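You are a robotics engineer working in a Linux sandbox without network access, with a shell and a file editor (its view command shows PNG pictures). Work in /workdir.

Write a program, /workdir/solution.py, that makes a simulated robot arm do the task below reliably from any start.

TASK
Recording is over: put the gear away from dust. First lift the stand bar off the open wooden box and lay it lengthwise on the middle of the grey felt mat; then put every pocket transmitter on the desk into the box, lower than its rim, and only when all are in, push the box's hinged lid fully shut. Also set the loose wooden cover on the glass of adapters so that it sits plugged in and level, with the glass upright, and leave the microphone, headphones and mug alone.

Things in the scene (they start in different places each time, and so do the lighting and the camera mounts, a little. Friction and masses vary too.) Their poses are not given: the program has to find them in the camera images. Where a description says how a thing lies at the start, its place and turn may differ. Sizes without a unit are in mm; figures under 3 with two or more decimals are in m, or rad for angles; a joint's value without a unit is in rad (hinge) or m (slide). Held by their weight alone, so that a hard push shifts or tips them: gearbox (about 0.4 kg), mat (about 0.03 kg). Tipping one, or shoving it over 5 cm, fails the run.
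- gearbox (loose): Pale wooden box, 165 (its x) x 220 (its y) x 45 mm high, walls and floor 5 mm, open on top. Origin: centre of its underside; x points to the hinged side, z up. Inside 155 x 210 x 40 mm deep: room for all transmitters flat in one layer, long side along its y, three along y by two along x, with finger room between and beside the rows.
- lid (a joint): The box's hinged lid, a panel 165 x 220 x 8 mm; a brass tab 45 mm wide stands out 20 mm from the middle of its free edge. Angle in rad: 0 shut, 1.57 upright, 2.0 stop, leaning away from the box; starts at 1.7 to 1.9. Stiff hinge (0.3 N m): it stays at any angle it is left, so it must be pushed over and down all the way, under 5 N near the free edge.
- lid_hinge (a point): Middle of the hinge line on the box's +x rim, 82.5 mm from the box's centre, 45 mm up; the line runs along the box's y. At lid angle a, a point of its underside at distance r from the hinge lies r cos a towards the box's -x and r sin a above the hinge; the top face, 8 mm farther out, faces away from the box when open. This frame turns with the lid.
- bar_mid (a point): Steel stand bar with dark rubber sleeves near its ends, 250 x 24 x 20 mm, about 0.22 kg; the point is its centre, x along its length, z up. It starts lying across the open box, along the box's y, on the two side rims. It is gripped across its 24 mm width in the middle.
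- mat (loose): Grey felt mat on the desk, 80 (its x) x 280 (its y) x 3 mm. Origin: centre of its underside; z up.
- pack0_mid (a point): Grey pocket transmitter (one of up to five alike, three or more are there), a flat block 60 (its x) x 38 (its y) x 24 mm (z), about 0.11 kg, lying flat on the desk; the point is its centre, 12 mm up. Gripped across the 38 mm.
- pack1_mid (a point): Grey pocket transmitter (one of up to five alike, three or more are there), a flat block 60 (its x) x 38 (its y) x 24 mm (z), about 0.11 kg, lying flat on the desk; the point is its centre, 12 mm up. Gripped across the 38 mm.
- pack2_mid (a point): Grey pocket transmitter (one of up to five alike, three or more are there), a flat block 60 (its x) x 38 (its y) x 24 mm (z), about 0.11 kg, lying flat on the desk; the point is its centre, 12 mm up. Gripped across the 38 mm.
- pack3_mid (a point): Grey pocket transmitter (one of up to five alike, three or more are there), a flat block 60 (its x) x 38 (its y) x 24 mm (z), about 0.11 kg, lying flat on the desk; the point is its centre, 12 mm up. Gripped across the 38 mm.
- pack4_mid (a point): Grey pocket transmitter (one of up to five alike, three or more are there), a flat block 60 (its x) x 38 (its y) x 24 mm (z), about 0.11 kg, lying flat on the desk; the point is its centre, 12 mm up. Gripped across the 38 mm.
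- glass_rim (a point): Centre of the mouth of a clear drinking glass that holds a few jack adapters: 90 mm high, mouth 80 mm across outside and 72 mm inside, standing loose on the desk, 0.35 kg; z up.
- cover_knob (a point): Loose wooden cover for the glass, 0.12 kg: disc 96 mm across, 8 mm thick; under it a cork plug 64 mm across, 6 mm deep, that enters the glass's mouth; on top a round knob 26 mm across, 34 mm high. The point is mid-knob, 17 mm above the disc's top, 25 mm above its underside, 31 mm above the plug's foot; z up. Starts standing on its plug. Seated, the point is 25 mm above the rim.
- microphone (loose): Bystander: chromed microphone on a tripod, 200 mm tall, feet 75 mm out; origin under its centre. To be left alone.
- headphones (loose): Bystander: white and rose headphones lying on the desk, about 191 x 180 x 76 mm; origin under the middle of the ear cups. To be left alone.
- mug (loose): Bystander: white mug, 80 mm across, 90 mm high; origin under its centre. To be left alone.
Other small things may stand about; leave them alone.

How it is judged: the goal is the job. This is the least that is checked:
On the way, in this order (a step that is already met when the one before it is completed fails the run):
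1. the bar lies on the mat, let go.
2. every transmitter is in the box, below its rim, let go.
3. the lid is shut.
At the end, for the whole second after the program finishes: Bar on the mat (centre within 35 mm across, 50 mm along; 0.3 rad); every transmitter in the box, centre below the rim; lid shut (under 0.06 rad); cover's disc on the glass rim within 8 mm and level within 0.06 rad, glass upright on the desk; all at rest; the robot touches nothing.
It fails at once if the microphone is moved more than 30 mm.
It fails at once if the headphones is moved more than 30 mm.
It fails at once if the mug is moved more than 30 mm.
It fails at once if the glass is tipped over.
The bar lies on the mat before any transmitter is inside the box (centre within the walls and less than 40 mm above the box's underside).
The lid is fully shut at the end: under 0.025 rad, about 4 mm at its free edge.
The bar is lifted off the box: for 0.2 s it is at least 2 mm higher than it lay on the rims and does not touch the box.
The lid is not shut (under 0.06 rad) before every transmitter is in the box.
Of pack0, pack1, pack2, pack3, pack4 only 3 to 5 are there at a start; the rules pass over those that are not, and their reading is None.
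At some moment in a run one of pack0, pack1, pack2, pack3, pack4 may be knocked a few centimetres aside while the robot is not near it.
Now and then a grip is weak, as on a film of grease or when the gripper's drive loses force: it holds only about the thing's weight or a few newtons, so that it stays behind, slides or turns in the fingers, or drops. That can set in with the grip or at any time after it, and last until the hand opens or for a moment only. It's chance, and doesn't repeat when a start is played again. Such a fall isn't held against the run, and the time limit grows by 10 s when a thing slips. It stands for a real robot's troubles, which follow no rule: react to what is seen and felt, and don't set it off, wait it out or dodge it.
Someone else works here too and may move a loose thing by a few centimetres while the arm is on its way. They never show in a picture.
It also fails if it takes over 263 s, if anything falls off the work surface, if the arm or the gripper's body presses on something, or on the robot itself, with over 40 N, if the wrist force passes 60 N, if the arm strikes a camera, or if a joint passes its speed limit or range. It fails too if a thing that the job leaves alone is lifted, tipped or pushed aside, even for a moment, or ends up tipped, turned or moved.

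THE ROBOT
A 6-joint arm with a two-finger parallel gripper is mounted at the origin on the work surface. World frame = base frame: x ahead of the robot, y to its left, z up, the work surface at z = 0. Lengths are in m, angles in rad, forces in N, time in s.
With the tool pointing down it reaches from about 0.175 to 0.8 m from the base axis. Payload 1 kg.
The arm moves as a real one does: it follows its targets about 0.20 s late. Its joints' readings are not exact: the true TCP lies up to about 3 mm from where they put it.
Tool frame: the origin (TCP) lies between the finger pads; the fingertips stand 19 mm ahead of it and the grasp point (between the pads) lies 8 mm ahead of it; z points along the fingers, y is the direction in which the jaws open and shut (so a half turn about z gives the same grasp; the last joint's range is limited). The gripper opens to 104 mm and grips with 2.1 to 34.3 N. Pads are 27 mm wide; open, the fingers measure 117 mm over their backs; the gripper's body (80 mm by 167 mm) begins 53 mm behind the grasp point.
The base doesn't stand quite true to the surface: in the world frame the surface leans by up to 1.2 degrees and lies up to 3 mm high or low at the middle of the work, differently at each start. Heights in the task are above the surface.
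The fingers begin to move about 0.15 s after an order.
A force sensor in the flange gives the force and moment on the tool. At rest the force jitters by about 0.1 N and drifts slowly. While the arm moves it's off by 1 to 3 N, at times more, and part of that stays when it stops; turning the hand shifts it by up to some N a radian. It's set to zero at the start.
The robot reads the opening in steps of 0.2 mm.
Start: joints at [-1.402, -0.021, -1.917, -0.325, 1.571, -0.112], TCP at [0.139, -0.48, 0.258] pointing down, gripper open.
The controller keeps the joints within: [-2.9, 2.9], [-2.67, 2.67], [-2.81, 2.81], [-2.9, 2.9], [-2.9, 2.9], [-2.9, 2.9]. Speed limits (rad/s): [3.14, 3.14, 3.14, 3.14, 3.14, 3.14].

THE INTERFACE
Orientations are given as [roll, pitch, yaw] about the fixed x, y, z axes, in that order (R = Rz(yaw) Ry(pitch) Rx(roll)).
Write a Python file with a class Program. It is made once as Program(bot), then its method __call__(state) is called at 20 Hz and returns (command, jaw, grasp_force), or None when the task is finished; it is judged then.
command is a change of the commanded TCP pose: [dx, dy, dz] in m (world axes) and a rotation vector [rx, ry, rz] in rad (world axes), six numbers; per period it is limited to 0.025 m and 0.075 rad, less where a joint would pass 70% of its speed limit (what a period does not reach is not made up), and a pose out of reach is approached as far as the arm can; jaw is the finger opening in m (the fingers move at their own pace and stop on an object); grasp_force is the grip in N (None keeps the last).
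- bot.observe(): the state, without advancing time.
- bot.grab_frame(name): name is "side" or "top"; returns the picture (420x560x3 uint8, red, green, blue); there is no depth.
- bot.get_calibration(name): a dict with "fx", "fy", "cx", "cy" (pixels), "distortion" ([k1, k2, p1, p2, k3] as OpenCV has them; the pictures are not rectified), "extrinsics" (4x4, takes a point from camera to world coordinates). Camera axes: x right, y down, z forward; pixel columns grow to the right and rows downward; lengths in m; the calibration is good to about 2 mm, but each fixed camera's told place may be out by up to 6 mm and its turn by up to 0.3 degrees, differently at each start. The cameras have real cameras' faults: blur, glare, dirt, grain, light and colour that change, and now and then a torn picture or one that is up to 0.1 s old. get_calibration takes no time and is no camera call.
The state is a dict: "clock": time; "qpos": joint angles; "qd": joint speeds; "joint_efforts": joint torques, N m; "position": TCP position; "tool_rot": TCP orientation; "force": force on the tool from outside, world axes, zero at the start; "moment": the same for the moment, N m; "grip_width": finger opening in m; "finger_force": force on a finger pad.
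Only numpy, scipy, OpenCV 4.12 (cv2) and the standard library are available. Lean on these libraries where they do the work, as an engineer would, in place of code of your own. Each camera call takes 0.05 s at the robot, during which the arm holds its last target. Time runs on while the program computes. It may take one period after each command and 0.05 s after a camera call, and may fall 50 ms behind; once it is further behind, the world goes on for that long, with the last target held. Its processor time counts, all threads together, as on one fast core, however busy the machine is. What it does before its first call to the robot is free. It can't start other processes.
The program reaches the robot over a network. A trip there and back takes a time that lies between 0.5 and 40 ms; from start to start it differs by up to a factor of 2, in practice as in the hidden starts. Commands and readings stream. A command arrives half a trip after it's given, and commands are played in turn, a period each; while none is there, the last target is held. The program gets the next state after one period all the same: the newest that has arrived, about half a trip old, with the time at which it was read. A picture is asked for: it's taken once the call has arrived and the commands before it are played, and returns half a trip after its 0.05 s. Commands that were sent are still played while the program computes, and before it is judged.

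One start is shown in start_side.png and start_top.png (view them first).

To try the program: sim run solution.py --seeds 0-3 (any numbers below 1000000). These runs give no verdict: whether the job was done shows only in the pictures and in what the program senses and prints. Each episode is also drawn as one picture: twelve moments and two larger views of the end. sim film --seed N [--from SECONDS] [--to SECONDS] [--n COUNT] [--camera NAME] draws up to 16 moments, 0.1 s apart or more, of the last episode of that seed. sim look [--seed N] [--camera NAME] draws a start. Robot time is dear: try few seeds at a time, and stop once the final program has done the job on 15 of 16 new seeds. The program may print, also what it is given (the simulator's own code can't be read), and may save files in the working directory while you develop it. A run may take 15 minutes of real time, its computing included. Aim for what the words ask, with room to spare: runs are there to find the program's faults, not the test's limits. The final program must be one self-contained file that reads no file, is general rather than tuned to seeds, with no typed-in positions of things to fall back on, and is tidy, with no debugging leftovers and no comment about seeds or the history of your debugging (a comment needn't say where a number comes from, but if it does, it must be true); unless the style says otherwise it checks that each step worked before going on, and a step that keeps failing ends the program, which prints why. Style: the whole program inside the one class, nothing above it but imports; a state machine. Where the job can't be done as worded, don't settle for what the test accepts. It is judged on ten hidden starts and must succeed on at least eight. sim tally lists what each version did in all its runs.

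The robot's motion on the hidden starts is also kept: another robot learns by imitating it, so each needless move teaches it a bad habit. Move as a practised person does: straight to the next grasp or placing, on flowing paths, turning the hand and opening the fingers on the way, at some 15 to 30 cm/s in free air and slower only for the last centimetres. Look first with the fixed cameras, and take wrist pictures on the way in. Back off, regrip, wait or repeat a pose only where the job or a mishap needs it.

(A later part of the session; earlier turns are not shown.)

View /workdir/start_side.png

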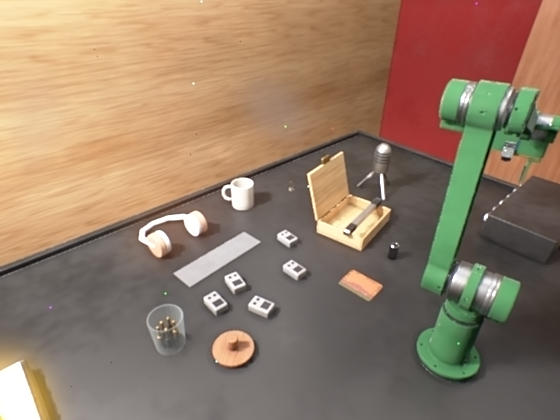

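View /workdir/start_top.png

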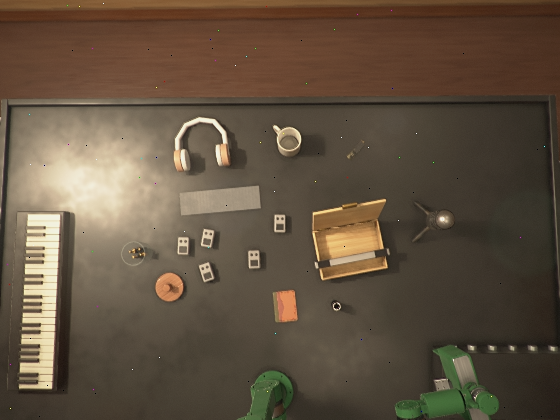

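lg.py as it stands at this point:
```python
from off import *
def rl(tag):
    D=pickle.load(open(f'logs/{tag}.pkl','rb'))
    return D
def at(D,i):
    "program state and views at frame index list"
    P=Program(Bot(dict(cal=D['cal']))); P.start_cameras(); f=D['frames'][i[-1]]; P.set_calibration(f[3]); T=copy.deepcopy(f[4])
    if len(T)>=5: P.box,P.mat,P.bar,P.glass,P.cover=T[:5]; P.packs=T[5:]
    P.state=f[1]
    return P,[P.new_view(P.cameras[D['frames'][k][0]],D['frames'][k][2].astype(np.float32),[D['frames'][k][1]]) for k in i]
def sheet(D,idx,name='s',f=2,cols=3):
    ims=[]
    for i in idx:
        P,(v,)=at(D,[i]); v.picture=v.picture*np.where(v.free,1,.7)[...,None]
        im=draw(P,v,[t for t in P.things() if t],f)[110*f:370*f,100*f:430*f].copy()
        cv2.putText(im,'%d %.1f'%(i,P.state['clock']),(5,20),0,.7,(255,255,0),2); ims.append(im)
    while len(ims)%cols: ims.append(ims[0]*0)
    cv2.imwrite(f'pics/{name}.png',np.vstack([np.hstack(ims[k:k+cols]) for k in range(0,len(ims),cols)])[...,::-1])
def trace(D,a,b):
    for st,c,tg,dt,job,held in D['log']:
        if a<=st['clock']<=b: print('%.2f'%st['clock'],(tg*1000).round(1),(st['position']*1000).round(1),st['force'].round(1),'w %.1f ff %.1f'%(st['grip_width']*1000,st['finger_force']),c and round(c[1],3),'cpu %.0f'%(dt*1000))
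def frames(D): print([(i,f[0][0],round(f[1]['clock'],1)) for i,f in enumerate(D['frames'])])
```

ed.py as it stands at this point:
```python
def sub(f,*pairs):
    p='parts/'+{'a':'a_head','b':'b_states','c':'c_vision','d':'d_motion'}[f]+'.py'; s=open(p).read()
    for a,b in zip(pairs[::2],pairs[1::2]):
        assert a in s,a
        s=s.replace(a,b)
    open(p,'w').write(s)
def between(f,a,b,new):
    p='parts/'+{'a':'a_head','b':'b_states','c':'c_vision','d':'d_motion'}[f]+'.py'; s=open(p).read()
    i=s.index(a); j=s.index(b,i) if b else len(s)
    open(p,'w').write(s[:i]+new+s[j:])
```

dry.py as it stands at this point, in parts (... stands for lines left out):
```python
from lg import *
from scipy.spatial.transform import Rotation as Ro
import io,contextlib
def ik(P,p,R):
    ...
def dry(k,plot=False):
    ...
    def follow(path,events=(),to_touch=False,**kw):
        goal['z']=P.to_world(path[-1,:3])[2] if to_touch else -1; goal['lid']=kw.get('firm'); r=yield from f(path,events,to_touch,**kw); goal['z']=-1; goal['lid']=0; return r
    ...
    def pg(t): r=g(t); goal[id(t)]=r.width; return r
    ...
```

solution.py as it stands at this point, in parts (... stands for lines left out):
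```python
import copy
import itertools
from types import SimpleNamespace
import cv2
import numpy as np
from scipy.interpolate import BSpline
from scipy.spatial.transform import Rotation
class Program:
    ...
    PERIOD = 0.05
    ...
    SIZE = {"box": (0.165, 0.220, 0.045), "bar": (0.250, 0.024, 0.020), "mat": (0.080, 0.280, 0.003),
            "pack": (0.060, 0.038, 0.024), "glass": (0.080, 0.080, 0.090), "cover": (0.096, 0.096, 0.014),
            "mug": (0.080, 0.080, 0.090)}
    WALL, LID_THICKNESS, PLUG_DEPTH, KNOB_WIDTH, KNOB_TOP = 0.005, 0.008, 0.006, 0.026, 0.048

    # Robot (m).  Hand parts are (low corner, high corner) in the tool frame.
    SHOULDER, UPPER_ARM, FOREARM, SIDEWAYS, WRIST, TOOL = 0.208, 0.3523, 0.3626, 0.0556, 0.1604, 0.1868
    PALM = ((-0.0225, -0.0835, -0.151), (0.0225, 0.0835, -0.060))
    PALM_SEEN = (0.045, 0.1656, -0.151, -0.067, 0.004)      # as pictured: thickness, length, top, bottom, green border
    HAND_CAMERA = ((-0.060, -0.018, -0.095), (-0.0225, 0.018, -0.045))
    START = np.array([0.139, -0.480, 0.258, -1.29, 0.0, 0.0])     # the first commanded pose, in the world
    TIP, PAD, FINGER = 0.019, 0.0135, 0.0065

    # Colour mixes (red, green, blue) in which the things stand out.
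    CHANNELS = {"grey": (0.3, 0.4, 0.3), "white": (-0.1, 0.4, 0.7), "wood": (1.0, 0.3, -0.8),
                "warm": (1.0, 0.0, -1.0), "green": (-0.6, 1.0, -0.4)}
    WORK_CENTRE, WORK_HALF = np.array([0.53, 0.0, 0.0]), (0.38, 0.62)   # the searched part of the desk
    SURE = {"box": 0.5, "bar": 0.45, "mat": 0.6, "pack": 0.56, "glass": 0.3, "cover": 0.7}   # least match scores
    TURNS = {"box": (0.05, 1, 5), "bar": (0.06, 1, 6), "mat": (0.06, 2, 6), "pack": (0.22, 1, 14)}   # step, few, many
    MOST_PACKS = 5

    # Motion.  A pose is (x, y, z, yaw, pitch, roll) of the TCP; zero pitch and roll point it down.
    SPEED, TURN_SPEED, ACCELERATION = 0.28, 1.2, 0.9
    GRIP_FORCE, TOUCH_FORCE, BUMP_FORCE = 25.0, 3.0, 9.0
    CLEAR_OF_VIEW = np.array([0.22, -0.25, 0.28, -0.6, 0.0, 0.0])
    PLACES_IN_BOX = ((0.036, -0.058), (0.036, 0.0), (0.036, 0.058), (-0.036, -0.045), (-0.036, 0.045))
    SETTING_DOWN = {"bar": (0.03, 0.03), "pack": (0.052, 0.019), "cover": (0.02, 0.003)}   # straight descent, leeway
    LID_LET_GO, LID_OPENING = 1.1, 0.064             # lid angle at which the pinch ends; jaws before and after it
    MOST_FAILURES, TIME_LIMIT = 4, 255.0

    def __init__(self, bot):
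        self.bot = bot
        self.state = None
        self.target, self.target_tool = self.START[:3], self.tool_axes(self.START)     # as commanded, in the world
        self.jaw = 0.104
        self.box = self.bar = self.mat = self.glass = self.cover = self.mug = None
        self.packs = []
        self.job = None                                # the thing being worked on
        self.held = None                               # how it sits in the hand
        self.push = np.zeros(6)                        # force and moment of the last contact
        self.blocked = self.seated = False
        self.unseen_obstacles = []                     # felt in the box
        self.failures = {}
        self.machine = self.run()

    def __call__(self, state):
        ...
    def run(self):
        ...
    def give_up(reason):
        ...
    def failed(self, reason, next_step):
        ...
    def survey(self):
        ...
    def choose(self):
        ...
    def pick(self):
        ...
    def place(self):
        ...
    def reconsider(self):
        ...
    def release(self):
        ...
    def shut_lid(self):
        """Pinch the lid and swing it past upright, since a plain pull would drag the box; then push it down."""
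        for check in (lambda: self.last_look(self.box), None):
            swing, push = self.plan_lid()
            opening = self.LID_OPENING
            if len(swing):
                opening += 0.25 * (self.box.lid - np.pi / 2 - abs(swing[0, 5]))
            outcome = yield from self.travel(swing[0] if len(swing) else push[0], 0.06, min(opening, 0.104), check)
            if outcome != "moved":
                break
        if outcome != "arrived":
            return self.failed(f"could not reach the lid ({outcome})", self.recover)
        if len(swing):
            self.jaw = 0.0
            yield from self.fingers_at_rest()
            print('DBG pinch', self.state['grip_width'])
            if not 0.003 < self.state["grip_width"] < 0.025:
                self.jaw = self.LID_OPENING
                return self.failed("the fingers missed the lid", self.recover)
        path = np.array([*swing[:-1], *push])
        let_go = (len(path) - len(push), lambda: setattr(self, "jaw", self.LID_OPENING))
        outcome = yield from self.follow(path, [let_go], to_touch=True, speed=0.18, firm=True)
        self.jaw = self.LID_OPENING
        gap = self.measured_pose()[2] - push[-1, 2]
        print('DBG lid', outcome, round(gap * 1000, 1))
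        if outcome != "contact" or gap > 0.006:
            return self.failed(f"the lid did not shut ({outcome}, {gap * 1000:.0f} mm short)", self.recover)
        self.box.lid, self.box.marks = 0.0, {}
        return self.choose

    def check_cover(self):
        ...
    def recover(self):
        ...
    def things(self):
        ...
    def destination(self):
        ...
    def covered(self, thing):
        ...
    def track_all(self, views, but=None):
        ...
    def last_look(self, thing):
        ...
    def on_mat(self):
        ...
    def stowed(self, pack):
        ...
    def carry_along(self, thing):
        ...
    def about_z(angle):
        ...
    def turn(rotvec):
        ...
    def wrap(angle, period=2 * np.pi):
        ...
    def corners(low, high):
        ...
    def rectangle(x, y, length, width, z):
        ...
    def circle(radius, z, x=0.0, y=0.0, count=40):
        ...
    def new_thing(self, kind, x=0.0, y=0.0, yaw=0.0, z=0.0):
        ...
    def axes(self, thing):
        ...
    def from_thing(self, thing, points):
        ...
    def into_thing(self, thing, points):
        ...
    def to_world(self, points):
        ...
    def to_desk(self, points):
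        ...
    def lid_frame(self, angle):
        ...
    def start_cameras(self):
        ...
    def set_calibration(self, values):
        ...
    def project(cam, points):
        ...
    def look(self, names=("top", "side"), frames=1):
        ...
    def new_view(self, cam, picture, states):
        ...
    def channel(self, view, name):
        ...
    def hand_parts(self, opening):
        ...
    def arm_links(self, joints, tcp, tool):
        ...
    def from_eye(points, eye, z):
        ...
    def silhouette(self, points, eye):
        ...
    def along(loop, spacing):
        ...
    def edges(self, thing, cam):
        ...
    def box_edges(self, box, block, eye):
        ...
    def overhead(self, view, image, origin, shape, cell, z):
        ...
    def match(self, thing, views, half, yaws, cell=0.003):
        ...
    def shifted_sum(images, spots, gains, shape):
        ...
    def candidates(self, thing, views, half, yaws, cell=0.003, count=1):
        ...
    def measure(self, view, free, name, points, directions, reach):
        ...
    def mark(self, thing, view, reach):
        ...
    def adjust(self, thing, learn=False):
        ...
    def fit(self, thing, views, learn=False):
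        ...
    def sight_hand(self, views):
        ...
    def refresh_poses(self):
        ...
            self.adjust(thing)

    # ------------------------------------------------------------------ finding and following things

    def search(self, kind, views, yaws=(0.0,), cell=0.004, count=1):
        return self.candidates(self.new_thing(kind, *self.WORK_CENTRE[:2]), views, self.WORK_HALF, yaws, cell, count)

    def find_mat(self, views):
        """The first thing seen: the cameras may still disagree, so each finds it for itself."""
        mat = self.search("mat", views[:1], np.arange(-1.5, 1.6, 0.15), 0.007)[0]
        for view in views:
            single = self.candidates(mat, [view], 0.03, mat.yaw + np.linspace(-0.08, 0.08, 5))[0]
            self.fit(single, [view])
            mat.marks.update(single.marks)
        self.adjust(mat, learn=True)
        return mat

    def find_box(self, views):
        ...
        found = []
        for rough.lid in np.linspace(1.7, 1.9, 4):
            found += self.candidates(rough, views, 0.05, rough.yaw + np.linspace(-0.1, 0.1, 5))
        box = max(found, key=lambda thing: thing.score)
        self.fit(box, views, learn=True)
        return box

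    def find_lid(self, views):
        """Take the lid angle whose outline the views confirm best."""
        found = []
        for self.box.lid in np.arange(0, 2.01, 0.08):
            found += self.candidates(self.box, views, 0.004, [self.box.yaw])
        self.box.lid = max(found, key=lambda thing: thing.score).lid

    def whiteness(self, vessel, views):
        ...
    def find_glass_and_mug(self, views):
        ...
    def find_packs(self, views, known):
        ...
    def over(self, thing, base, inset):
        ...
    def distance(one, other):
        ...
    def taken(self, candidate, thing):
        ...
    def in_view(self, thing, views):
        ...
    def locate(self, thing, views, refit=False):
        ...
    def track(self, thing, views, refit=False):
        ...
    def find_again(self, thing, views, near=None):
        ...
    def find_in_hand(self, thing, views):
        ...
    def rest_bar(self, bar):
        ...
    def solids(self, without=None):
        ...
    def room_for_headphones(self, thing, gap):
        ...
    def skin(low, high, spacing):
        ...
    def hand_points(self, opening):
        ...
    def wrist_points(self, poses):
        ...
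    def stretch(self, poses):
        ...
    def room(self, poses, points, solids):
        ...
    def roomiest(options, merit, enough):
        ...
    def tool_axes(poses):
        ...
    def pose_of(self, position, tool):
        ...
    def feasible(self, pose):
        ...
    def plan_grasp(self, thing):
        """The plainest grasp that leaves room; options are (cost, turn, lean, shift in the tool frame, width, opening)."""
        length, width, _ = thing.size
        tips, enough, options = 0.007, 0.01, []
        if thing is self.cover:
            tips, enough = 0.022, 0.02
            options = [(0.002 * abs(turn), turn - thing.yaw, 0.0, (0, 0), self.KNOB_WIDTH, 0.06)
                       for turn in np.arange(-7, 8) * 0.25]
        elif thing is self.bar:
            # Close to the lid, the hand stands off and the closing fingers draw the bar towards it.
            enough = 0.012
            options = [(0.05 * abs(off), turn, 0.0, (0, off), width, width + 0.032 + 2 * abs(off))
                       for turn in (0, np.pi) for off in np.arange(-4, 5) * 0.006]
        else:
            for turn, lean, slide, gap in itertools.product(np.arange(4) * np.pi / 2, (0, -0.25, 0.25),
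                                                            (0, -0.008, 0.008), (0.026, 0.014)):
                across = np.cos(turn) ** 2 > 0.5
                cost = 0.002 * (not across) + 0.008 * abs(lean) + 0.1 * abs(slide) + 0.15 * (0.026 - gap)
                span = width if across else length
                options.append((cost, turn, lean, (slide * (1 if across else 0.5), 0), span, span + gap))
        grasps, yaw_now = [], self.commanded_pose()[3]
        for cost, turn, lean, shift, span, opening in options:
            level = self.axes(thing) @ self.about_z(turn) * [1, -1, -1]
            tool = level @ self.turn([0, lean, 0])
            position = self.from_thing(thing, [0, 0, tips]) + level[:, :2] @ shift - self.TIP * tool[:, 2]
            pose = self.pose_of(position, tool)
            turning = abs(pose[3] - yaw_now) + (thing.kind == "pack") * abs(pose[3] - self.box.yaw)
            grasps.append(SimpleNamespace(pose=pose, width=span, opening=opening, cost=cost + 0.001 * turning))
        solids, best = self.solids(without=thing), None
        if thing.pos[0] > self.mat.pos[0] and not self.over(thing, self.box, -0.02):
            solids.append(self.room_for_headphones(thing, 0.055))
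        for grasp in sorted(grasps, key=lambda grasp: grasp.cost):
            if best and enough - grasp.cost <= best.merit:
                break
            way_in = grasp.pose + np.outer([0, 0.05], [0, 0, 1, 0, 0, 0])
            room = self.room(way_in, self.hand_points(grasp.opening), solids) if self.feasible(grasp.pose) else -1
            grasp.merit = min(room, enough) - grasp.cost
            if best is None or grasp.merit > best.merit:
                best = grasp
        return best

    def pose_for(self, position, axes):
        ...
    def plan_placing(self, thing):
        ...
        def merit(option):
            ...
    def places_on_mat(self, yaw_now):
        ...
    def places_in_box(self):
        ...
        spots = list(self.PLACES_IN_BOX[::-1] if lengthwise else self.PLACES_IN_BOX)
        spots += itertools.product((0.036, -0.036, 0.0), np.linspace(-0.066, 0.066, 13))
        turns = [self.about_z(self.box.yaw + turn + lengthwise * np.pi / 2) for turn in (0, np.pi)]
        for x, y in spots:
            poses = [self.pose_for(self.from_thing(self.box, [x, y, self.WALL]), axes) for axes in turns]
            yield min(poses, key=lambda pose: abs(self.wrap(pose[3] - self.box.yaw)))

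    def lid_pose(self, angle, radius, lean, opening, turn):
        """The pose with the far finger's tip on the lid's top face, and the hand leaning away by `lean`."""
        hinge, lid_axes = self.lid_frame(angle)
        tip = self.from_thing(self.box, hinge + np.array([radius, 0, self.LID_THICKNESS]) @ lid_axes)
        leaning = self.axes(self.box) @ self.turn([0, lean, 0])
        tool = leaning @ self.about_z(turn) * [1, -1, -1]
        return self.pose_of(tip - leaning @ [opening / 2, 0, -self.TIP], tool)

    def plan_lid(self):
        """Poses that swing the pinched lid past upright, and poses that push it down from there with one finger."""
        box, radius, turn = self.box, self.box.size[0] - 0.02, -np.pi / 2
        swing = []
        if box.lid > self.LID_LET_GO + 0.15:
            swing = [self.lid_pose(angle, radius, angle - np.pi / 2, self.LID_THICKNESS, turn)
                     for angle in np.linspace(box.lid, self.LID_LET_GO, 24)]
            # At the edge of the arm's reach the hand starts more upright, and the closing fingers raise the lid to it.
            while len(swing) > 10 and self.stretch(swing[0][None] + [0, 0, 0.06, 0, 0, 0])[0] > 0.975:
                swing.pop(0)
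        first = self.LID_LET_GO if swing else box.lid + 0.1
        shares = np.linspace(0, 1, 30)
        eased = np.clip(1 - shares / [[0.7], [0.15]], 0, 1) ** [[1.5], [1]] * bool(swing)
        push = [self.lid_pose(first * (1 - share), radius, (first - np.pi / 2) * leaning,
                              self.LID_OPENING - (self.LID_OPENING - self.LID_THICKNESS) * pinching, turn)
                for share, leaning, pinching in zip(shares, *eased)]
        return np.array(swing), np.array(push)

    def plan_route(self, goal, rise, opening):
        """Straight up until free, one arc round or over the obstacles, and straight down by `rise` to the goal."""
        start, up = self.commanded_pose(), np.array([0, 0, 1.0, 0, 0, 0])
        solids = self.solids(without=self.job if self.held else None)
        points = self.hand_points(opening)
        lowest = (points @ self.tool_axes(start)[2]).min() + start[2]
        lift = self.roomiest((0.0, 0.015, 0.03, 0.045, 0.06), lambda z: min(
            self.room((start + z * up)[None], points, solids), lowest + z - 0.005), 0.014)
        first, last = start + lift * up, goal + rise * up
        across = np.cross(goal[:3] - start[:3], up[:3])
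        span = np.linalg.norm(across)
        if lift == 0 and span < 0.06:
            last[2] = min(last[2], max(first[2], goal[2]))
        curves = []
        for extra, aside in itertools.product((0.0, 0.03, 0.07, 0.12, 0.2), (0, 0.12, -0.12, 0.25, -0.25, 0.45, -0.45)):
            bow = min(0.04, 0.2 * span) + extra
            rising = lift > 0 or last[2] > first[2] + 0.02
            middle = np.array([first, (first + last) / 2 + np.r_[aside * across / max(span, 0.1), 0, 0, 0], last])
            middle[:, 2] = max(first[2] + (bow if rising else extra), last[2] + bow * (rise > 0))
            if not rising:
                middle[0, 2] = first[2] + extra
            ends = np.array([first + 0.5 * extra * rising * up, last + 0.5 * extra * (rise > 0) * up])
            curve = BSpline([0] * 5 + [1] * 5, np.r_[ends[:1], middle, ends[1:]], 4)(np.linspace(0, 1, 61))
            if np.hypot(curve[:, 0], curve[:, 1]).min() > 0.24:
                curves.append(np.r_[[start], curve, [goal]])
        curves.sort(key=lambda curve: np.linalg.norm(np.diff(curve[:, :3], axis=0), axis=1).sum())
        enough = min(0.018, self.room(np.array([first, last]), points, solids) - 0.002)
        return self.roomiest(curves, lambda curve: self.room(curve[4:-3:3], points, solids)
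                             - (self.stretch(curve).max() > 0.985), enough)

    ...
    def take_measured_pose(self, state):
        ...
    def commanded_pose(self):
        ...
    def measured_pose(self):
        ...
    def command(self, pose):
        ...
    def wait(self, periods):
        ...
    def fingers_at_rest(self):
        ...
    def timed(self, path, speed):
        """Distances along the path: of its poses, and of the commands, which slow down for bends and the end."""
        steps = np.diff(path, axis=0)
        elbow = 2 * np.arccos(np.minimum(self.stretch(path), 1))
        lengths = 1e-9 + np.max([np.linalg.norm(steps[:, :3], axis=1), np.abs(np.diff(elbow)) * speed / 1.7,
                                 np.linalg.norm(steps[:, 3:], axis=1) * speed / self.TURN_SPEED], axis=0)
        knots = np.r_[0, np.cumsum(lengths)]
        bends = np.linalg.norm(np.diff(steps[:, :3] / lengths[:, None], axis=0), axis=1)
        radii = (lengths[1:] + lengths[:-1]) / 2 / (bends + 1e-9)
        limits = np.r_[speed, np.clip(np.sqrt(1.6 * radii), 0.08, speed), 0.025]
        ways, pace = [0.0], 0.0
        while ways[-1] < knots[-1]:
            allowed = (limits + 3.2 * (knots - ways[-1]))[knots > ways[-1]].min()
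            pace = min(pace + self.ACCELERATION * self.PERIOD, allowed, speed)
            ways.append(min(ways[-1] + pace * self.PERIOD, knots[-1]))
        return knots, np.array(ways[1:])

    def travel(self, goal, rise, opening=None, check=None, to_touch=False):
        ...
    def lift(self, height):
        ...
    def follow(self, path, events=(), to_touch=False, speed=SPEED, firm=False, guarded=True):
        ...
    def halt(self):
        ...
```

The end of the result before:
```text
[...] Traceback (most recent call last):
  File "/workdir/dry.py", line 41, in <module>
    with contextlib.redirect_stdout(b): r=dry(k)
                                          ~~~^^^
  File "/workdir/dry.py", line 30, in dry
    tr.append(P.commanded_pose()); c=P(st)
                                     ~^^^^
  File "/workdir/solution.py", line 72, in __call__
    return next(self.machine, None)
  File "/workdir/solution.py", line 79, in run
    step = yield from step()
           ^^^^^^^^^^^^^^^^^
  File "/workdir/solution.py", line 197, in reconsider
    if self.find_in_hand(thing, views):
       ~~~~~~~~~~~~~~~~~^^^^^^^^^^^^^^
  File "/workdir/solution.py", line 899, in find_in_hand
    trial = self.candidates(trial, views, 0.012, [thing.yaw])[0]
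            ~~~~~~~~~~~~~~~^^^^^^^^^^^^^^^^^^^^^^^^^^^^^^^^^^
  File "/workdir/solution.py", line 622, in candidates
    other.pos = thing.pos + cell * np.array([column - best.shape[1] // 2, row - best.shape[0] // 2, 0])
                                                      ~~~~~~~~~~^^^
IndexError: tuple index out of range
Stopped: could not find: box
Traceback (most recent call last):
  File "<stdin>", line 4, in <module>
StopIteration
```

```bash
cd /workdir; python3 - <<'E'
s=open('dry.py').read()
s=s.replace("goal['lid']=kw","goal['xy']=P.to_world(path[-1,:3])[:2]; goal['lid']=kw").replace("*1e4])","*1e4*(np.linalg.norm(goal.get('xy',0)-p[:2])<.01)])")
open('dry.py','w').write(s)
E
cat > t7.py <<'E'
from lg import *
o=[]
for k in range(48):
    d=load(k); P=Program(Bot(d)); P.state=d['st']; ok=next(P.survey(),None); V=P.look(); c=P.calibration
    r=P.search("box", V[:1], np.arange(-0.75, 0.8, 0.15), 0.007,3)
    if ok is None or P.box.score<.8: print(k,P.box.score,P.box.pos,P.box.yaw,[(round(t.score,2),t.pos,round(t.yaw,2)) for t in r])
    o.append([P.box.score,P.distance(r[0],P.box)]+[P.candidates(P.bar,[v],.003,[P.bar.yaw])[0].score for v in V]+[c.score for c in P.search('cover',V,count=2)]+[P.glass.score,P.mug.pos[0]])
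o=np.array(o); print(o.min(0),np.median(o,0),o.max(0),(o[:,4]-o[:,5]).min(),sep='\n')
E
python3 t7.py
```

```text
Stopped: could not find: box
13 0.26835572719573975 [ 0.438 -0.317  0.   ] -0.0384878900819859 [(0.51, array([ 0.481, -0.322,  0.   ]), np.float64(-0.15)), (0.5, array([ 0.39 , -0.308,  0.   ]), np.float64(-0.15)), (0.5, array([ 0.544, -0.329,  0.   ]), np.float64(-0.45))]
16 0.604565441608429 [ 0.545 -0.35   0.   ] -0.062174568261076694 [(0.46, array([ 0.551, -0.35 ,  0.   ]), np.float64(-0.15)), (0.46, array([ 0.383, -0.35 ,  0.   ]), np.float64(0.0)), (0.43, array([ 0.453, -0.35 ,  0.   ]), np.float64(0.0))]
Stopped: could not find: box, bar
43 0.21604260802268982 [0.559 0.572 0.   ] 0.5000000000000001 [(0.73, array([ 0.418, -0.231,  0.   ]), np.float64(0.0)), (0.67, array([0.565, 0.539, 0.   ]), np.float64(0.6)), (0.62, array([0.593, 0.581, 0.   ]), np.float64(0.45))]
[0.216 0.001 0.099 0.146 0.891 0.524 0.361 0.758]
[0.925 0.006 0.849 0.752 0.994 0.783 0.64  0.818]
[0.972 0.815 0.919 0.869 0.998 0.834 0.72  0.854]
0.1301499605178833
```

```bash
cd /workdir; python3 - <<'E'
from ed import *
between('c','    def find_mat(','    def find_lid(','''    def align_cameras_on(self, thing, views):
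        """Fit a large thing while the cameras may still disagree: each first finds it for itself."""
        for view in views:
            single = self.candidates(thing, [view], 0.025, thing.yaw + np.linspace(-0.08, 0.08, 5))[0]
            self.fit(single, [view])
            thing.marks.update(single.marks)
        self.adjust(thing, learn=True)
        thing.score = self.candidates(thing, views, 0.003, [thing.yaw])[0].score
        return thing

    def find_mat(self, views):
        return self.align_cameras_on(self.search("mat", views[:1], np.arange(-1.5, 1.6, 0.15), 0.007)[0], views)

    def find_box(self, views):
        """The open box, hinge on the far side.  Its outline changes across the picture, so search strip by strip."""
        rough, found = [], []
        for y, lid in itertools.product((-0.4, 0.0, 0.4), (1.75, 1.85)):
            trial = self.new_thing("box", self.WORK_CENTRE[0], y)
            trial.lid = lid
            rough += self.candidates(trial, views[:1], (0.3, 0.2), np.arange(-0.6, 0.65, 0.15), 0.007)
        for trial in sorted(rough, key=lambda thing: -thing.score)[:3]:
            for trial.lid in np.linspace(1.7, 1.9, 4):
                found += self.candidates(trial, views, 0.04, trial.yaw + np.linspace(-0.08, 0.08, 3), 0.004)
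        return self.align_cameras_on(max(found, key=lambda thing: thing.score), views)

''')
E
export OMP_NUM_THREADS=1 OPENBLAS_NUM_THREADS=1; python3 t7.py
for i in 0 12 24 36; do python3 dry.py $i $((i+12)) > dry$i.txt 2>&1 & done; wait; cat dry0.txt dry12.txt dry24.txt dry36.txt
```

```text
[0.858 0.001 0.586 0.269 0.891 0.524 0.361 0.758]
[0.915 0.006 0.853 0.756 0.994 0.783 0.635 0.818]
[0.976 0.853 0.919 0.869 0.998 0.834 0.719 0.854]
0.12995952367782593
0 n4 t 39 qmax [1.4 0.8 2.4 1.2 1.7 2. ] v [0.7 0.9 1.7 2.2 0.3 1.6] elb 0.80 zmax 0.29 {'bar': (12, 3.3), 'bar+': (2, 3.8), 'pack': (3, 11.7), 'pack+': (11, 20.2), 'box': (3, 26.6), 'cover': (1, 32.1), 'cover+': (-2, 37.1)} []
1 n3 t 34 qmax [1.4 0.8 2.4 1.2 1.8 1.8] v [0.7 1.  1.7 1.9 0.7 1.3] elb 1.10 zmax 0.29 {'bar': (25, 3.4), 'bar+': (2, 3.7), 'pack': (3, 12.0), 'pack+': (11, 11.0), 'box': (3, 21.7), 'cover': (1, 27.2), 'cover+': (-1, 32.3)} []
2 n4 t 38 qmax [1.4 0.9 2.4 1.2 1.7 1.7] v [0.7 0.8 1.7 2.2 0.4 1.3] elb 0.95 zmax 0.29 {'bar': (13, 3.6), 'bar+': (2, 3.6), 'pack': (3, 11.4), 'pack+': (11, 15.5), 'box': (3, 26.2), 'cover': (1, 31.6), 'cover+': (-2, 36.4)} []
3 n3 t 36 qmax [1.4 0.8 2.4 1.2 1.8 1.7] v [0.7 0.9 1.7 2.  0.6 1.4] elb 0.70 zmax 0.29 {'bar': (14, 3.2), 'bar+': (2, 3.6), 'pack': (3, 11.6), 'pack+': (11, 10.6), 'box': (3, 23.6), 'cover': (1, 29.3), 'cover+': (-2, 34.3)} []
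4 n4 t 39 qmax [1.4 0.8 2.3 1.2 1.7 1.7] v [0.6 0.9 1.7 2.2 0.3 1.5] elb 0.66 zmax 0.29 {'bar': (16, 3.3), 'bar+': (2, 3.7), 'pack': (3, 11.3), 'pack+': (11, 10.4), 'box': (3, 26.8), 'cover': (1, 32.4), 'cover+': (-2, 36.9)} []
5 n3 t 34 qmax [1.4 0.8 2.4 1.2 1.8 1.9] v [0.7 1.  1.7 2.2 0.5 1.4] elb 1.15 zmax 0.28 {'bar': (13, 3.2), 'bar+': (2, 3.5), 'pack': (3, 11.6), 'pack+': (11, 10.7), 'box': (3, 22.3), 'cover': (1, 27.8), 'cover+': (-2, 32.4)} []
6 n5 t 48 qmax [1.4 0.8 2.4 1.1 1.8 1.6] v [0.6 0.9 1.7 2.  0.7 1.3] elb 0.65 zmax 0.29 {'bar': (14, 3.0), 'bar+': (2, 3.6), 'pack': (3, 11.6), 'pack+': (11, 27.9), 'box': (3, 34.8), 'cover': (1, 40.3), 'cover+': (-1, 45.6)} []
7 n4 t 40 qmax [1.4 0.8 2.4 1.2 1.7 1.7] v [0.6 0.8 1.7 2.2 0.4 1.4] elb 0.80 zmax 0.29 {'bar': (23, 3.5), 'bar+': (2, 3.8), 'pack': (3, 11.4), 'pack+': (11, 10.9), 'box': (3, 27.6), 'cover': (1, 33.0), 'cover+': (-2, 37.6)} []
8 n3 t 36 qmax [1.4 0.8 2.5 1.1 1.9 1.6] v [0.8 0.8 1.3 1.4 1.  1.3] elb 1.37 zmax 0.28 {'bar': (11, 6.5), 'bar+': (2, 3.2), 'pack': (3, 11.9), 'pack+': (11, 10.9), 'box': (3, 23.6), 'cover': (1, 29.1), 'cover+': (-1, 34.4)} []
9 n4 t 41 qmax [1.4 0.8 2.2 1.1 1.8 1.8] v [0.6 0.9 1.7 1.8 0.8 1.4] elb 0.76 zmax 0.29 {'bar': (15, 3.5), 'bar+': (2, 3.6), 'pack': (3, 12.4), 'pack+': (11, 12.3), 'box': (3, 28.2), 'cover': (1, 33.7), 'cover+': (-2, 39.2)} []
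10 n4 t 42 qmax [1.4 1.  2.4 1.1 1.7 1.7] v [0.7 0.9 1.7 2.1 0.5 1.5] elb 0.40 zmax 0.29 {'bar': (28, 3.5), 'bar+': (2, 3.6), 'pack': (3, 11.3), 'pack+': (11, 10.3), 'box': (3, 29.9), 'cover': (1, 35.6), 'cover+': (-2, 40.3)} []
11 n3 t 39 qmax [1.4 0.8 2.5 1.1 1.9 1.5] v [0.8 0.8 1.4 1.7 0.9 1.4] elb 1.34 zmax 0.29 {'bar': (16, 2.4), 'bar+': (2, 2.8), 'pack': (3, 11.3), 'pack+': (11, 17.2), 'box': (3, 25.6), 'cover': (1, 31.1), 'cover+': (-2, 36.7)} []
12 n5 t 48 qmax [1.4 0.8 2.3 1.2 1.8 1.6] v [0.6 0.9 1.7 1.9 0.7 1.3] elb 0.93 zmax 0.29 {'bar': (27, 3.0), 'bar+': (2, 3.2), 'pack': (3, 12.0), 'pack+': (11, 28.4), 'box': (3, 35.4), 'cover': (1, 40.8), 'cover+': (-2, 46.4)} []
13 n5 t 50 qmax [1.4 0.8 2.4 1.1 1.8 1.6] v [0.7 1.  1.7 1.8 0.8 1.5] elb 0.79 zmax 0.29 {'bar': (14, 2.9), 'bar+': (2, 3.1), 'pack': (3, 11.3), 'pack+': (11, 16.0), 'box': (3, 36.5), 'cover': (1, 42.0), 'cover+': (-2, 47.6)} []
14 n5 t 47 qmax [1.4 0.8 2.3 1.1 1.8 1.9] v [0.6 0.9 1.7 1.9 0.7 1.4] elb 1.05 zmax 0.30 {'bar': (13, 3.7), 'bar+': (2, 3.7), 'pack': (3, 29.9), 'pack+': (3, 31.6), 'box': (3, 34.4), 'cover': (1, 39.8), 'cover+': (-1, 44.7)} []
15 n3 t 35 qmax [1.4 0.8 2.4 1.3 1.8 1.7] v [0.7 0.9 1.6 2.1 0.6 1.4] elb 1.33 zmax 0.28 {'bar': (18, 2.8), 'bar+': (2, 3.3), 'pack': (3, 11.7), 'pack+': (11, 16.4), 'box': (3, 23.0), 'cover': (1, 28.5), 'cover+': (-1, 32.9)} []
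16 n3 t 38 qmax [1.4 0.9 2.4 1.1 1.8 1.7] v [0.6 0.9 1.7 1.9 0.7 1.2] elb 0.52 zmax 0.28 {'bar': (20, 3.0), 'bar+': (3, 3.4), 'pack': (3, 13.0), 'pack+': (11, 12.3), 'box': (3, 25.5), 'cover': (1, 31.2), 'cover+': (-1, 36.2)} []
17 n4 t 40 qmax [1.4 0.8 2.4 1.2 1.8 1.6] v [0.7 0.9 1.7 2.1 0.5 1.4] elb 0.70 zmax 0.29 {'bar': (21, 3.3), 'bar+': (2, 3.6), 'pack': (3, 10.8), 'pack+': (11, 27.6), 'box': (3, 27.8), 'cover': (1, 33.4), 'cover+': (-2, 37.8)} []
18 n3 t 37 qmax [1.4 0.8 2.6 1.3 1.7 1.7] v [0.8 1.  1.6 2.2 0.5 1.2] elb 1.32 zmax 0.28 {'bar': (16, 3.5), 'bar+': (2, 3.5), 'pack': (3, 12.1), 'pack+': (11, 11.9), 'box': (3, 24.8), 'cover': (1, 30.4), 'cover+': (-2, 35.4)} []
19 n4 t 38 qmax [1.4 0.8 2.3 1.2 1.7 1.8] v [0.6 0.8 1.7 2.2 0.3 1.3] elb 0.87 zmax 0.29 {'bar': (24, 3.6), 'bar+': (2, 3.9), 'pack': (3, 11.7), 'pack+': (11, 10.7), 'box': (3, 26.2), 'cover': (1, 31.7), 'cover+': (-1, 35.9)} []
20 n4 t 40 qmax [1.4 0.8 2.4 1.2 1.8 1.8] v [0.7 0.9 1.7 2.  0.7 1.3] elb 1.14 zmax 0.29 {'bar': (29, 3.2), 'bar+': (2, 3.4), 'pack': (3, 11.4), 'pack+': (11, 26.4), 'box': (3, 27.4), 'cover': (1, 32.9), 'cover+': (-2, 38.1)} []
21 n5 t 45 qmax [1.4 0.8 2.4 1.5 1.8 1.7] v [0.7 1.  1.6 2.  0.6 1.5] elb 1.34 zmax 0.29 {'bar': (17, 3.3), 'bar+': (2, 3.4), 'pack': (3, 11.0), 'pack+': (11, 15.7), 'box': (3, 33.1), 'cover': (1, 38.5), 'cover+': (-2, 43.2)} []
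22 n3 t 36 qmax [1.4 0.8 2.5 1.1 1.9 1.6] v [0.8 0.9 1.6 1.8 0.8 1.3] elb 1.20 zmax 0.28 {'bar': (30, 3.3), 'bar+': (2, 3.3), 'pack': (3, 12.3), 'pack+': (11, 12.1), 'box': (3, 23.3), 'cover': (1, 28.9), 'cover+': (-2, 33.8)} []
23 n4 t 43 qmax [1.4 0.8 2.4 1.2 1.8 1.8] v [0.7 0.9 1.7 2.  0.7 1.4] elb 0.89 zmax 0.29 {'bar': (17, 3.3), 'bar+': (2, 3.3), 'pack': (3, 12.0), 'pack+': (11, 11.0), 'box': (3, 30.9), 'cover': (1, 36.3), 'cover+': (-1, 41.4)} []
24 n5 t 50 qmax [1.4 0.9 2.4 1.3 1.9 1.6] v [0.7 0.9 1.7 1.9 0.7 1.5] elb 0.59 zmax 0.29 {'bar': (13, 3.0), 'bar+': (2, 3.6), 'pack': (3, 11.0), 'pack+': (11, 10.0), 'box': (3, 36.5), 'cover': (1, 42.2), 'cover+': (-1, 47.7)} []
25 n5 t 48 qmax [1.4 0.7 2.6 1.2 1.9 1.6] v [0.8 0.9 1.6 1.9 0.7 1.5] elb 1.21 zmax 0.29 {'bar': (24, 3.1), 'bar+': (3, 3.2), 'pack': (3, 11.0), 'pack+': (11, 10.2), 'box': (3, 35.9), 'cover': (1, 41.4), 'cover+': (-1, 46.5)} []
26 n4 t 43 qmax [1.4 0.9 2.3 1.2 1.7 1.8] v [0.6 0.9 1.7 2.1 0.4 1.4] elb 0.71 zmax 0.29 {'bar': (17, 3.7), 'bar+': (2, 3.7), 'pack': (3, 12.0), 'pack+': (11, 16.6), 'box': (3, 30.3), 'cover': (1, 35.9), 'cover+': (-1, 40.8)} []
27 n5 t 45 qmax [1.4 0.8 2.4 1.2 1.8 2. ] v [0.6 0.9 1.7 2.1 0.6 1.5] elb 0.72 zmax 0.29 {'bar': (20, 3.8), 'bar+': (2, 3.9), 'pack': (3, 11.7), 'pack+': (11, 10.7), 'box': (3, 32.5), 'cover': (1, 38.0), 'cover+': (-2, 43.0)} []
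28 n4 t 41 qmax [1.4 0.7 2.6 1.2 1.9 1.6] v [0.9 0.9 1.5 1.8 0.9 1.5] elb 1.26 zmax 0.29 {'bar': (17, 3.0), 'bar+': (2, 3.1), 'pack': (3, 11.2), 'pack+': (11, 10.2), 'box': (3, 28.2), 'cover': (1, 33.8), 'cover+': (-2, 38.8)} []
29 n3 t 35 qmax [1.4 0.7 2.7 1.2 1.9 1.8] v [1.  0.9 1.5 1.6 0.9 1.7] elb 1.19 zmax 0.28 {'bar': (25, 3.1), 'bar+': (2, 3.1), 'pack': (3, 11.0), 'pack+': (11, 10.0), 'box': (3, 21.7), 'cover': (1, 27.3), 'cover+': (-3, 33.0)} []
30 n4 t 40 qmax [1.4 0.8 2.4 1.2 1.8 1.7] v [0.7 1.  1.7 2.  0.7 1.5] elb 0.94 zmax 0.29 {'bar': (28, 2.8), 'bar+': (2, 3.2), 'pack': (3, 11.2), 'pack+': (11, 10.3), 'box': (3, 28.1), 'cover': (1, 33.7), 'cover+': (-2, 38.3)} []
31 n5 t 49 qmax [1.4 0.8 2.4 1.1 1.9 1.6] v [0.7 0.8 1.4 1.7 0.8 1.3] elb 1.38 zmax 0.31 {'bar': (7, 3.2), 'bar+': (2, 3.4), 'pack': (3, 12.6), 'pack+': (11, 11.6), 'box': (3, 36.3), 'cover': (1, 41.8), 'cover+': (-2, 46.6)} []
32 n3 t 38 qmax [1.4 0.8 2.7 1.6 1.9 2.1] v [0.9 1.3 1.3 1.6 0.9 2.1] elb 1.54 zmax 0.29 {'bar': (15, 2.7), 'bar+': (2, 3.2), 'pack': (3, 11.8), 'pack+': (11, 10.8), 'box': (3, 25.3), 'cover': (1, 30.9), 'cover+': (-2, 36.0)} []
33 n3 t 36 qmax [1.4 0.8 2.4 1.1 1.9 1.6] v [0.7 0.9 1.7 1.7 0.8 1.4] elb 1.05 zmax 0.28 {'bar': (25, 3.2), 'bar+': (3, 3.3), 'pack': (3, 11.5), 'pack+': (12, 22.9), 'box': (3, 23.0), 'cover': (1, 28.5), 'cover+': (-1, 34.5)} []
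34 n5 t 46 qmax [1.4 0.7 2.6 1.5 1.9 1.8] v [0.8 1.2 1.4 1.8 0.8 1.4] elb 1.28 zmax 0.29 {'bar': (19, 2.8), 'bar+': (2, 3.2), 'pack': (3, 11.7), 'pack+': (11, 34.0), 'box': (3, 34.1), 'cover': (1, 39.5), 'cover+': (-2, 44.4)} []
35 n4 t 42 qmax [1.4 0.8 2.5 1.1 2.  1.6] v [0.8 0.8 1.2 1.3 1.1 1.5] elb 1.41 zmax 0.29 {'bar': (30, 3.0), 'bar+': (2, 3.0), 'pack': (3, 11.4), 'pack+': (11, 10.4), 'box': (3, 28.9), 'cover': (1, 34.5), 'cover+': (-2, 39.6)} []
36 n5 t 46 qmax [1.4 0.7 2.3 1.2 1.8 1.8] v [0.6 0.9 1.7 2.1 0.5 1.5] elb 0.89 zmax 0.29 {'bar': (18, 3.1), 'bar+': (2, 3.5), 'pack': (3, 11.5), 'pack+': (11, 15.6), 'box': (3, 33.5), 'cover': (1, 38.9), 'cover+': (-1, 43.6)} []
37 n3 t 38 qmax [1.4 0.7 2.6 1.2 1.8 1.8] v [0.8 0.9 1.4 1.9 0.7 1.4] elb 1.48 zmax 0.30 {'bar': (14, 2.6), 'bar+': (2, 3.1), 'pack': (3, 12.3), 'pack+': (11, 22.5), 'box': (3, 25.5), 'cover': (1, 31.0), 'cover+': (-2, 35.8)} []
38 n5 t 46 qmax [1.4 0.9 2.4 1.2 1.7 1.6] v [0.6 0.9 1.7 2.1 0.5 1.3] elb 0.56 zmax 0.29 {'bar': (21, 3.7), 'bar+': (2, 3.7), 'pack': (3, 11.5), 'pack+': (11, 26.8), 'box': (3, 33.5), 'cover': (1, 39.1), 'cover+': (-1, 43.6)} []
39 n3 t 37 qmax [1.4 0.8 2.2 1.3 1.9 1.4] v [0.6 0.9 1.7 1.8 0.8 1.3] elb 0.79 zmax 0.28 {'bar': (17, 3.0), 'bar+': (2, 3.4), 'pack': (3, 11.1), 'pack+': (12, 23.9), 'box': (3, 24.1), 'cover': (1, 29.6), 'cover+': (-3, 35.3)} []
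40 n4 t 42 qmax [1.4 0.8 2.6 1.2 1.9 1.7] v [0.9 0.9 1.5 1.9 0.8 1.3] elb 1.30 zmax 0.29 {'bar': (13, 3.1), 'bar+': (2, 3.1), 'pack': (3, 11.5), 'pack+': (11, 17.1), 'box': (3, 29.6), 'cover': (1, 35.2), 'cover+': (-2, 40.0)} []
41 n5 t 49 qmax [1.4 0.7 2.5 1.3 1.9 1.7] v [0.7 0.8 1.5 1.5 1.  1.6] elb 1.14 zmax 0.29 {'bar': (24, 2.5), 'bar+': (2, 3.0), 'pack': (3, 11.4), 'pack+': (11, 10.4), 'box': (3, 36.3), 'cover': (1, 41.8), 'cover+': (-2, 46.9)} []
42 n4 t 43 qmax [1.4 0.8 2.4 1.1 1.9 1.6] v [0.7 0.9 1.7 1.8 0.8 1.4] elb 0.85 zmax 0.29 {'bar': (13, 6.2), 'bar+': (2, 3.4), 'pack': (3, 11.5), 'pack+': (11, 10.5), 'box': (3, 29.5), 'cover': (1, 35.1), 'cover+': (-2, 40.8)} []
43 n4 t 42 qmax [1.4 0.9 2.5 1.2 1.9 1.6] v [0.7 0.8 1.4 1.9 0.8 1.4] elb 1.40 zmax 0.31 {'bar': (21, 2.7), 'bar+': (2, 3.2), 'pack': (3, 12.0), 'pack+': (11, 18.6), 'box': (3, 29.3), 'cover': (1, 34.8), 'cover+': (-1, 39.7)} []
44 n4 t 40 qmax [1.4 0.7 2.4 1.3 1.8 1.7] v [0.7 0.9 1.7 2.1 0.5 1.5] elb 1.04 zmax 0.29 {'bar': (12, 3.5), 'bar+': (2, 3.6), 'pack': (3, 10.9), 'pack+': (11, 9.9), 'box': (3, 28.4), 'cover': (1, 33.8), 'cover+': (-2, 38.3)} []
45 n4 t 39 qmax [1.4 0.8 2.5 1.2 1.8 1.7] v [0.8 0.9 1.5 2.  0.8 1.5] elb 1.46 zmax 0.29 {'bar': (21, 2.9), 'bar+': (2, 3.3), 'pack': (3, 11.3), 'pack+': (10, 8.6), 'box': (3, 27.3), 'cover': (1, 32.8), 'cover+': (-2, 37.2)} []
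46 n3 t 39 qmax [1.4 0.8 2.4 1.1 2.  1.6] v [0.7 0.9 1.5 1.5 1.  1.3] elb 0.99 zmax 0.28 {'bar': (13, 2.7), 'bar+': (3, 3.2), 'pack': (3, 12.1), 'pack+': (11, 11.1), 'box': (3, 26.6), 'cover': (1, 32.2), 'cover+': (-2, 37.3)} []
47 n3 t 37 qmax [1.4 0.8 2.4 1.1 1.9 1.7] v [0.7 0.8 1.6 1.6 1.  1.6] elb 0.99 zmax 0.28 {'bar': (23, 3.0), 'bar+': (2, 3.1), 'pack': (3, 11.3), 'pack+': (11, 10.5), 'box': (3, 23.8), 'cover': (1, 29.3), 'cover+': (-2, 34.6)} []
```

```bash
cd /workdir; python3 - <<'E'
from ed import *
between('d','    def plan_lid(','    def plan_route(','''    def plan_lid(self):
        """Poses that swing the pinched lid past upright, and poses that push it down from there with one finger."""
        lid, shares = self.box.lid, np.linspace(0, 1, 30)
        if lid < 1.35:
            return np.zeros((0, 6)), np.array([self.lid_pose((lid + 0.1) * (1 - s), 0, self.LID_OPENING) for s in shares])
        leaning, pinching = np.clip(1 - shares / 0.7, 0, 1) ** 1.5, np.clip(1 - shares / 0.15, 0, 1)
        openings = self.LID_OPENING - (self.LID_OPENING - self.LID_THICKNESS) * pinching
        for let_go in (1.1, 1.17, 1.24, 1.3):               # near the base the arm cannot fold far enough for the first
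            push = np.array([self.lid_pose(let_go * (1 - share), (let_go - np.pi / 2) * lean, opening)
                             for share, lean, opening in zip(shares, leaning, openings)])
            if self.stretch(push).min() > 0.25:
                break
        swing = np.array([self.lid_pose(a, a - np.pi / 2, self.LID_THICKNESS) for a in np.linspace(lid, let_go, 24)])
        # At the edge of the arm's reach the hand starts more upright, and the closing fingers raise the lid to it.
        while len(swing) > 10 and self.stretch(swing[:1] + [0, 0, 0.06, 0, 0, 0])[0] > 0.975:
            swing = swing[1:]
        return swing, push

''')
sub('d','def lid_pose(self, angle, radius, lean, opening, turn):','def lid_pose(self, angle, lean, opening):','np.array([radius, 0, self.LID_THICKNESS])','np.array([self.box.size[0] - 0.02, 0, self.LID_THICKNESS])','self.about_z(turn) * [1, -1, -1]\n        return self.pose_of(tip','self.about_z(-np.pi / 2) * [1, -1, -1]\n        return self.pose_of(tip',
'''        elbow = 2 * np.arccos(np.minimum(self.stretch(path), 1))
        lengths = 1e-9 + np.max([np.linalg.norm(steps[:, :3], axis=1), np.abs(np.diff(elbow)) * speed / 1.7,
''','''        elbow = np.abs(np.diff(2 * np.arccos(np.minimum(self.stretch(path), 1))))
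        wrist = np.linalg.norm(steps[:, 4:], axis=1) + 0.6 * elbow
        lengths = 1e-9 + np.max([np.linalg.norm(steps[:, :3], axis=1), np.maximum(elbow, wrist) * speed / 1.7,
''','width + 0.032 + 2 * abs(off))\n                       for turn in (0, np.pi) for off in np.arange(-4, 5) * 0.006]','min(width + 0.032 + 2 * abs(off), self.WIDEST))\n                       for turn in (0, np.pi) for off in np.arange(-5, 6) * 0.006]')
sub('a','    LID_LET_GO, LID_OPENING = 1.1, 0.064             # lid angle at which the pinch ends; jaws before and after it','    LID_OPENING = 0.064','TIP, PAD, FINGER = 0.019, 0.0135, 0.0065','TIP, PAD, FINGER, WIDEST = 0.019, 0.0135, 0.0065, 0.104')
sub('b','self.jaw = 0.104','self.jaw = self.WIDEST','min(opening, 0.104)','min(opening, self.WIDEST)')
E
python3 - <<'E'
import dry,numpy as np
from lg import *
for k in (14,29,32,0,31):
    r=dry.dry(k); print(k,r[:-1])
    if k==14: print(r[-1][590:650:3])
E
```

```text
DBG placed bar contact -2.0 [ 0.    0.   19.56  0.    0.    0.  ]
DBG placed pack contact -2.0 [ 0.    0.   19.82  0.    0.    0.  ]
DBG placed pack contact -1.9 [ 0.    0.   19.18  0.    0.    0.  ]
DBG placed pack contact -1.9 [ 0.   0.  19.5  0.   0.   0. ]
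DBG placed pack contact -1.9 [ 0.    0.   19.05  0.    0.    0.  ]
DBG placed pack contact -2.0 [ 0.    0.   19.57  0.    0.    0.  ]
DBG pinch 0.008
DBG lid contact -2.0
DBG placed cover contact -1.9 [ 0.    0.   19.47  0.    0.    0.  ]
DBG cover moved [-0.     0.     0.084]
Done after 46.7 s with 5 transmitters in the box.
14 ('n5 t 47', 'qmax', array([1.4, 0.8, 2.3, 1.2, 1.8, 1.9]), 'v', array([0.6, 0.8, 1.4, 1.8, 0.7, 1.4]), 'elb 1.05 zmax 0.30', {'bar': (13, 3.7), 'bar+': (2, 3.7), 'pack': (3, 29.9), 'pack+': (3, 31.6), 'box': (3, 34.4), 'cover': (1, 39.9), 'cover+': (-1, 44.8)})
[[ 0.644  0.017  0.072  0.468  0.25  -0.   ]
 [ 0.644  0.017  0.05   0.468  0.25  -0.   ]
 [ 0.644  0.017  0.037  0.468  0.25  -0.   ]
 [ 0.644  0.017  0.029  0.468  0.25  -0.   ]
 [ 0.644  0.017  0.025  0.468  0.25  -0.   ]
 [ 0.644  0.017  0.025  0.468  0.25  -0.   ]
 [ 0.644  0.017  0.025  0.468  0.25  -0.   ]
 [ 0.644  0.017  0.032  0.468  0.25  -0.   ]
 [ 0.644  0.017  0.059  0.468  0.25  -0.   ]
 [ 0.644  0.017  0.101  0.468  0.25  -0.   ]
 [ 0.644  0.017  0.143  0.468  0.25  -0.   ]
 [ 0.644  0.016  0.185  0.466  0.25  -0.   ]
 [ 0.639  0.01   0.226  0.453  0.25  -0.   ]
 [ 0.629 -0.004  0.264  0.422  0.25  -0.   ]
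 [ 0.61  -0.029  0.291  0.367  0.25  -0.   ]
 [ 0.586 -0.062  0.3    0.295  0.25  -0.   ]
 [ 0.563 -0.093  0.287  0.225  0.25  -0.   ]
 [ 0.546 -0.116  0.256  0.177  0.25  -0.   ]
 [ 0.539 -0.126  0.216  0.155  0.25  -0.   ]
 [ 0.537 -0.128  0.175  0.15   0.25  -0.   ]]
DBG placed bar contact -1.9 [ 0.    0.   18.77  0.    0.    0.  ]
DBG placed pack contact -1.2 [ 0.    0.   11.99  0.    0.    0.  ]
DBG placed pack contact -1.9 [ 0.    0.   19.07  0.    0.    0.  ]
DBG placed pack contact -1.9 [ 0.    0.   18.88  0.    0.    0.  ]
DBG pinch 0.008
DBG lid contact -2.0
DBG placed cover contact -1.3 [ 0.    0.   12.58  0.    0.    0.  ]
DBG cover moved [-0.     0.     0.084]
Done after 35.0 s with 3 transmitters in the box.
29 ('n3 t 35', 'qmax', array([1.4, 0.7, 2.7, 1.2, 1.9, 1.8]), 'v', array([1. , 0.8, 1.3, 1.6, 0.9, 1.7]), 'elb 1.19 zmax 0.28', {'bar': (25, 3.1), 'bar+': (2, 3.1), 'pack': (3, 11.0), 'pack+': (11, 10.0), 'box': (3, 21.7), 'cover': (1, 27.4), 'cover+': (-3, 33.1)})
DBG placed bar contact -2.0 [ 0.    0.   19.57  0.    0.    0.  ]
DBG placed pack contact -2.0 [ 0.    0.   19.79  0.    0.    0.  ]
DBG placed pack contact -2.0 [ 0.    0.   19.61  0.    0.    0.  ]
DBG placed pack contact -1.2 [ 0.    0.   12.42  0.    0.    0.  ]
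DBG pinch 0.008
DBG lid contact -1.9
DBG placed cover contact -2.0 [ 0.    0.   19.61  0.    0.    0.  ]
DBG cover moved [-0.     0.     0.084]
Done after 37.9 s with 3 transmitters in the box.
32 ('n3 t 38', 'qmax', array([1.4, 0.8, 2.7, 1.6, 1.9, 2.1]), 'v', array([0.9, 1.3, 1.2, 1.6, 0.9, 2.1]), 'elb 1.54 zmax 0.29', {'bar': (15, 2.7), 'bar+': (2, 3.2), 'pack': (3, 11.8), 'pack+': (11, 10.8), 'box': (3, 25.3), 'cover': (1, 30.9), 'cover+': (-2, 36.0)})
DBG placed bar contact -1.9 [ 0.    0.   19.25  0.    0.    0.  ]
DBG placed pack contact -2.0 [ 0.    0.   19.58  0.    0.    0.  ]
DBG placed pack contact -2.0 [ 0.    0.   19.65  0.    0.    0.  ]
DBG placed pack contact -1.9 [ 0.  0. 19.  0.  0.  0.]
DBG placed pack contact -1.9 [ 0.    0.   18.91  0.    0.    0.  ]
DBG pinch 0.008
DBG lid contact -1.9
DBG placed cover contact -2.0 [ 0.    0.   19.71  0.    0.    0.  ]
DBG cover moved [-0.    -0.     0.084]
Done after 39.1 s with 4 transmitters in the box.
0 ('n4 t 39', 'qmax', array([1.4, 0.8, 2.4, 1.2, 1.7, 2. ]), 'v', array([0.7, 0.8, 1.6, 2.1, 0.3, 1.6]), 'elb 0.80 zmax 0.29', {'bar': (12, 3.3), 'bar+': (2, 3.8), 'pack': (3, 11.7), 'pack+': (11, 20.2), 'box': (3, 26.6), 'cover': (1, 32.2), 'cover+': (-2, 37.2)})
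DBG placed bar contact -2.0 [ 0.    0.   19.68  0.    0.    0.  ]
DBG placed pack contact -1.2 [ 0.    0.   11.76  0.    0.    0.  ]
DBG placed pack contact -1.9 [ 0.    0.   18.84  0.    0.    0.  ]
DBG placed pack contact -1.2 [ 0.    0.   11.87  0.    0.    0.  ]
DBG placed pack contact -1.9 [ 0.   0.  19.1  0.   0.   0. ]
DBG placed pack contact -1.9 [ 0.    0.   19.06  0.    0.    0.  ]
DBG pinch 0.008
DBG lid contact -2.0
DBG placed cover contact -2.0 [ 0.   0.  19.8  0.   0.   0. ]
DBG cover moved [-0.     0.     0.084]
Done after 48.6 s with 5 transmitters in the box.
31 ('n5 t 49', 'qmax', array([1.4, 0.8, 2.4, 1.1, 1.9, 1.6]), 'v', array([0.7, 0.8, 1.3, 1.8, 0.8, 1.3]), 'elb 1.38 zmax 0.31', {'bar': (7, 3.2), 'bar+': (2, 3.4), 'pack': (3, 12.6), 'pack+': (11, 11.6), 'box': (3, 36.3), 'cover': (1, 41.8), 'cover+': (-2, 46.7)})
```

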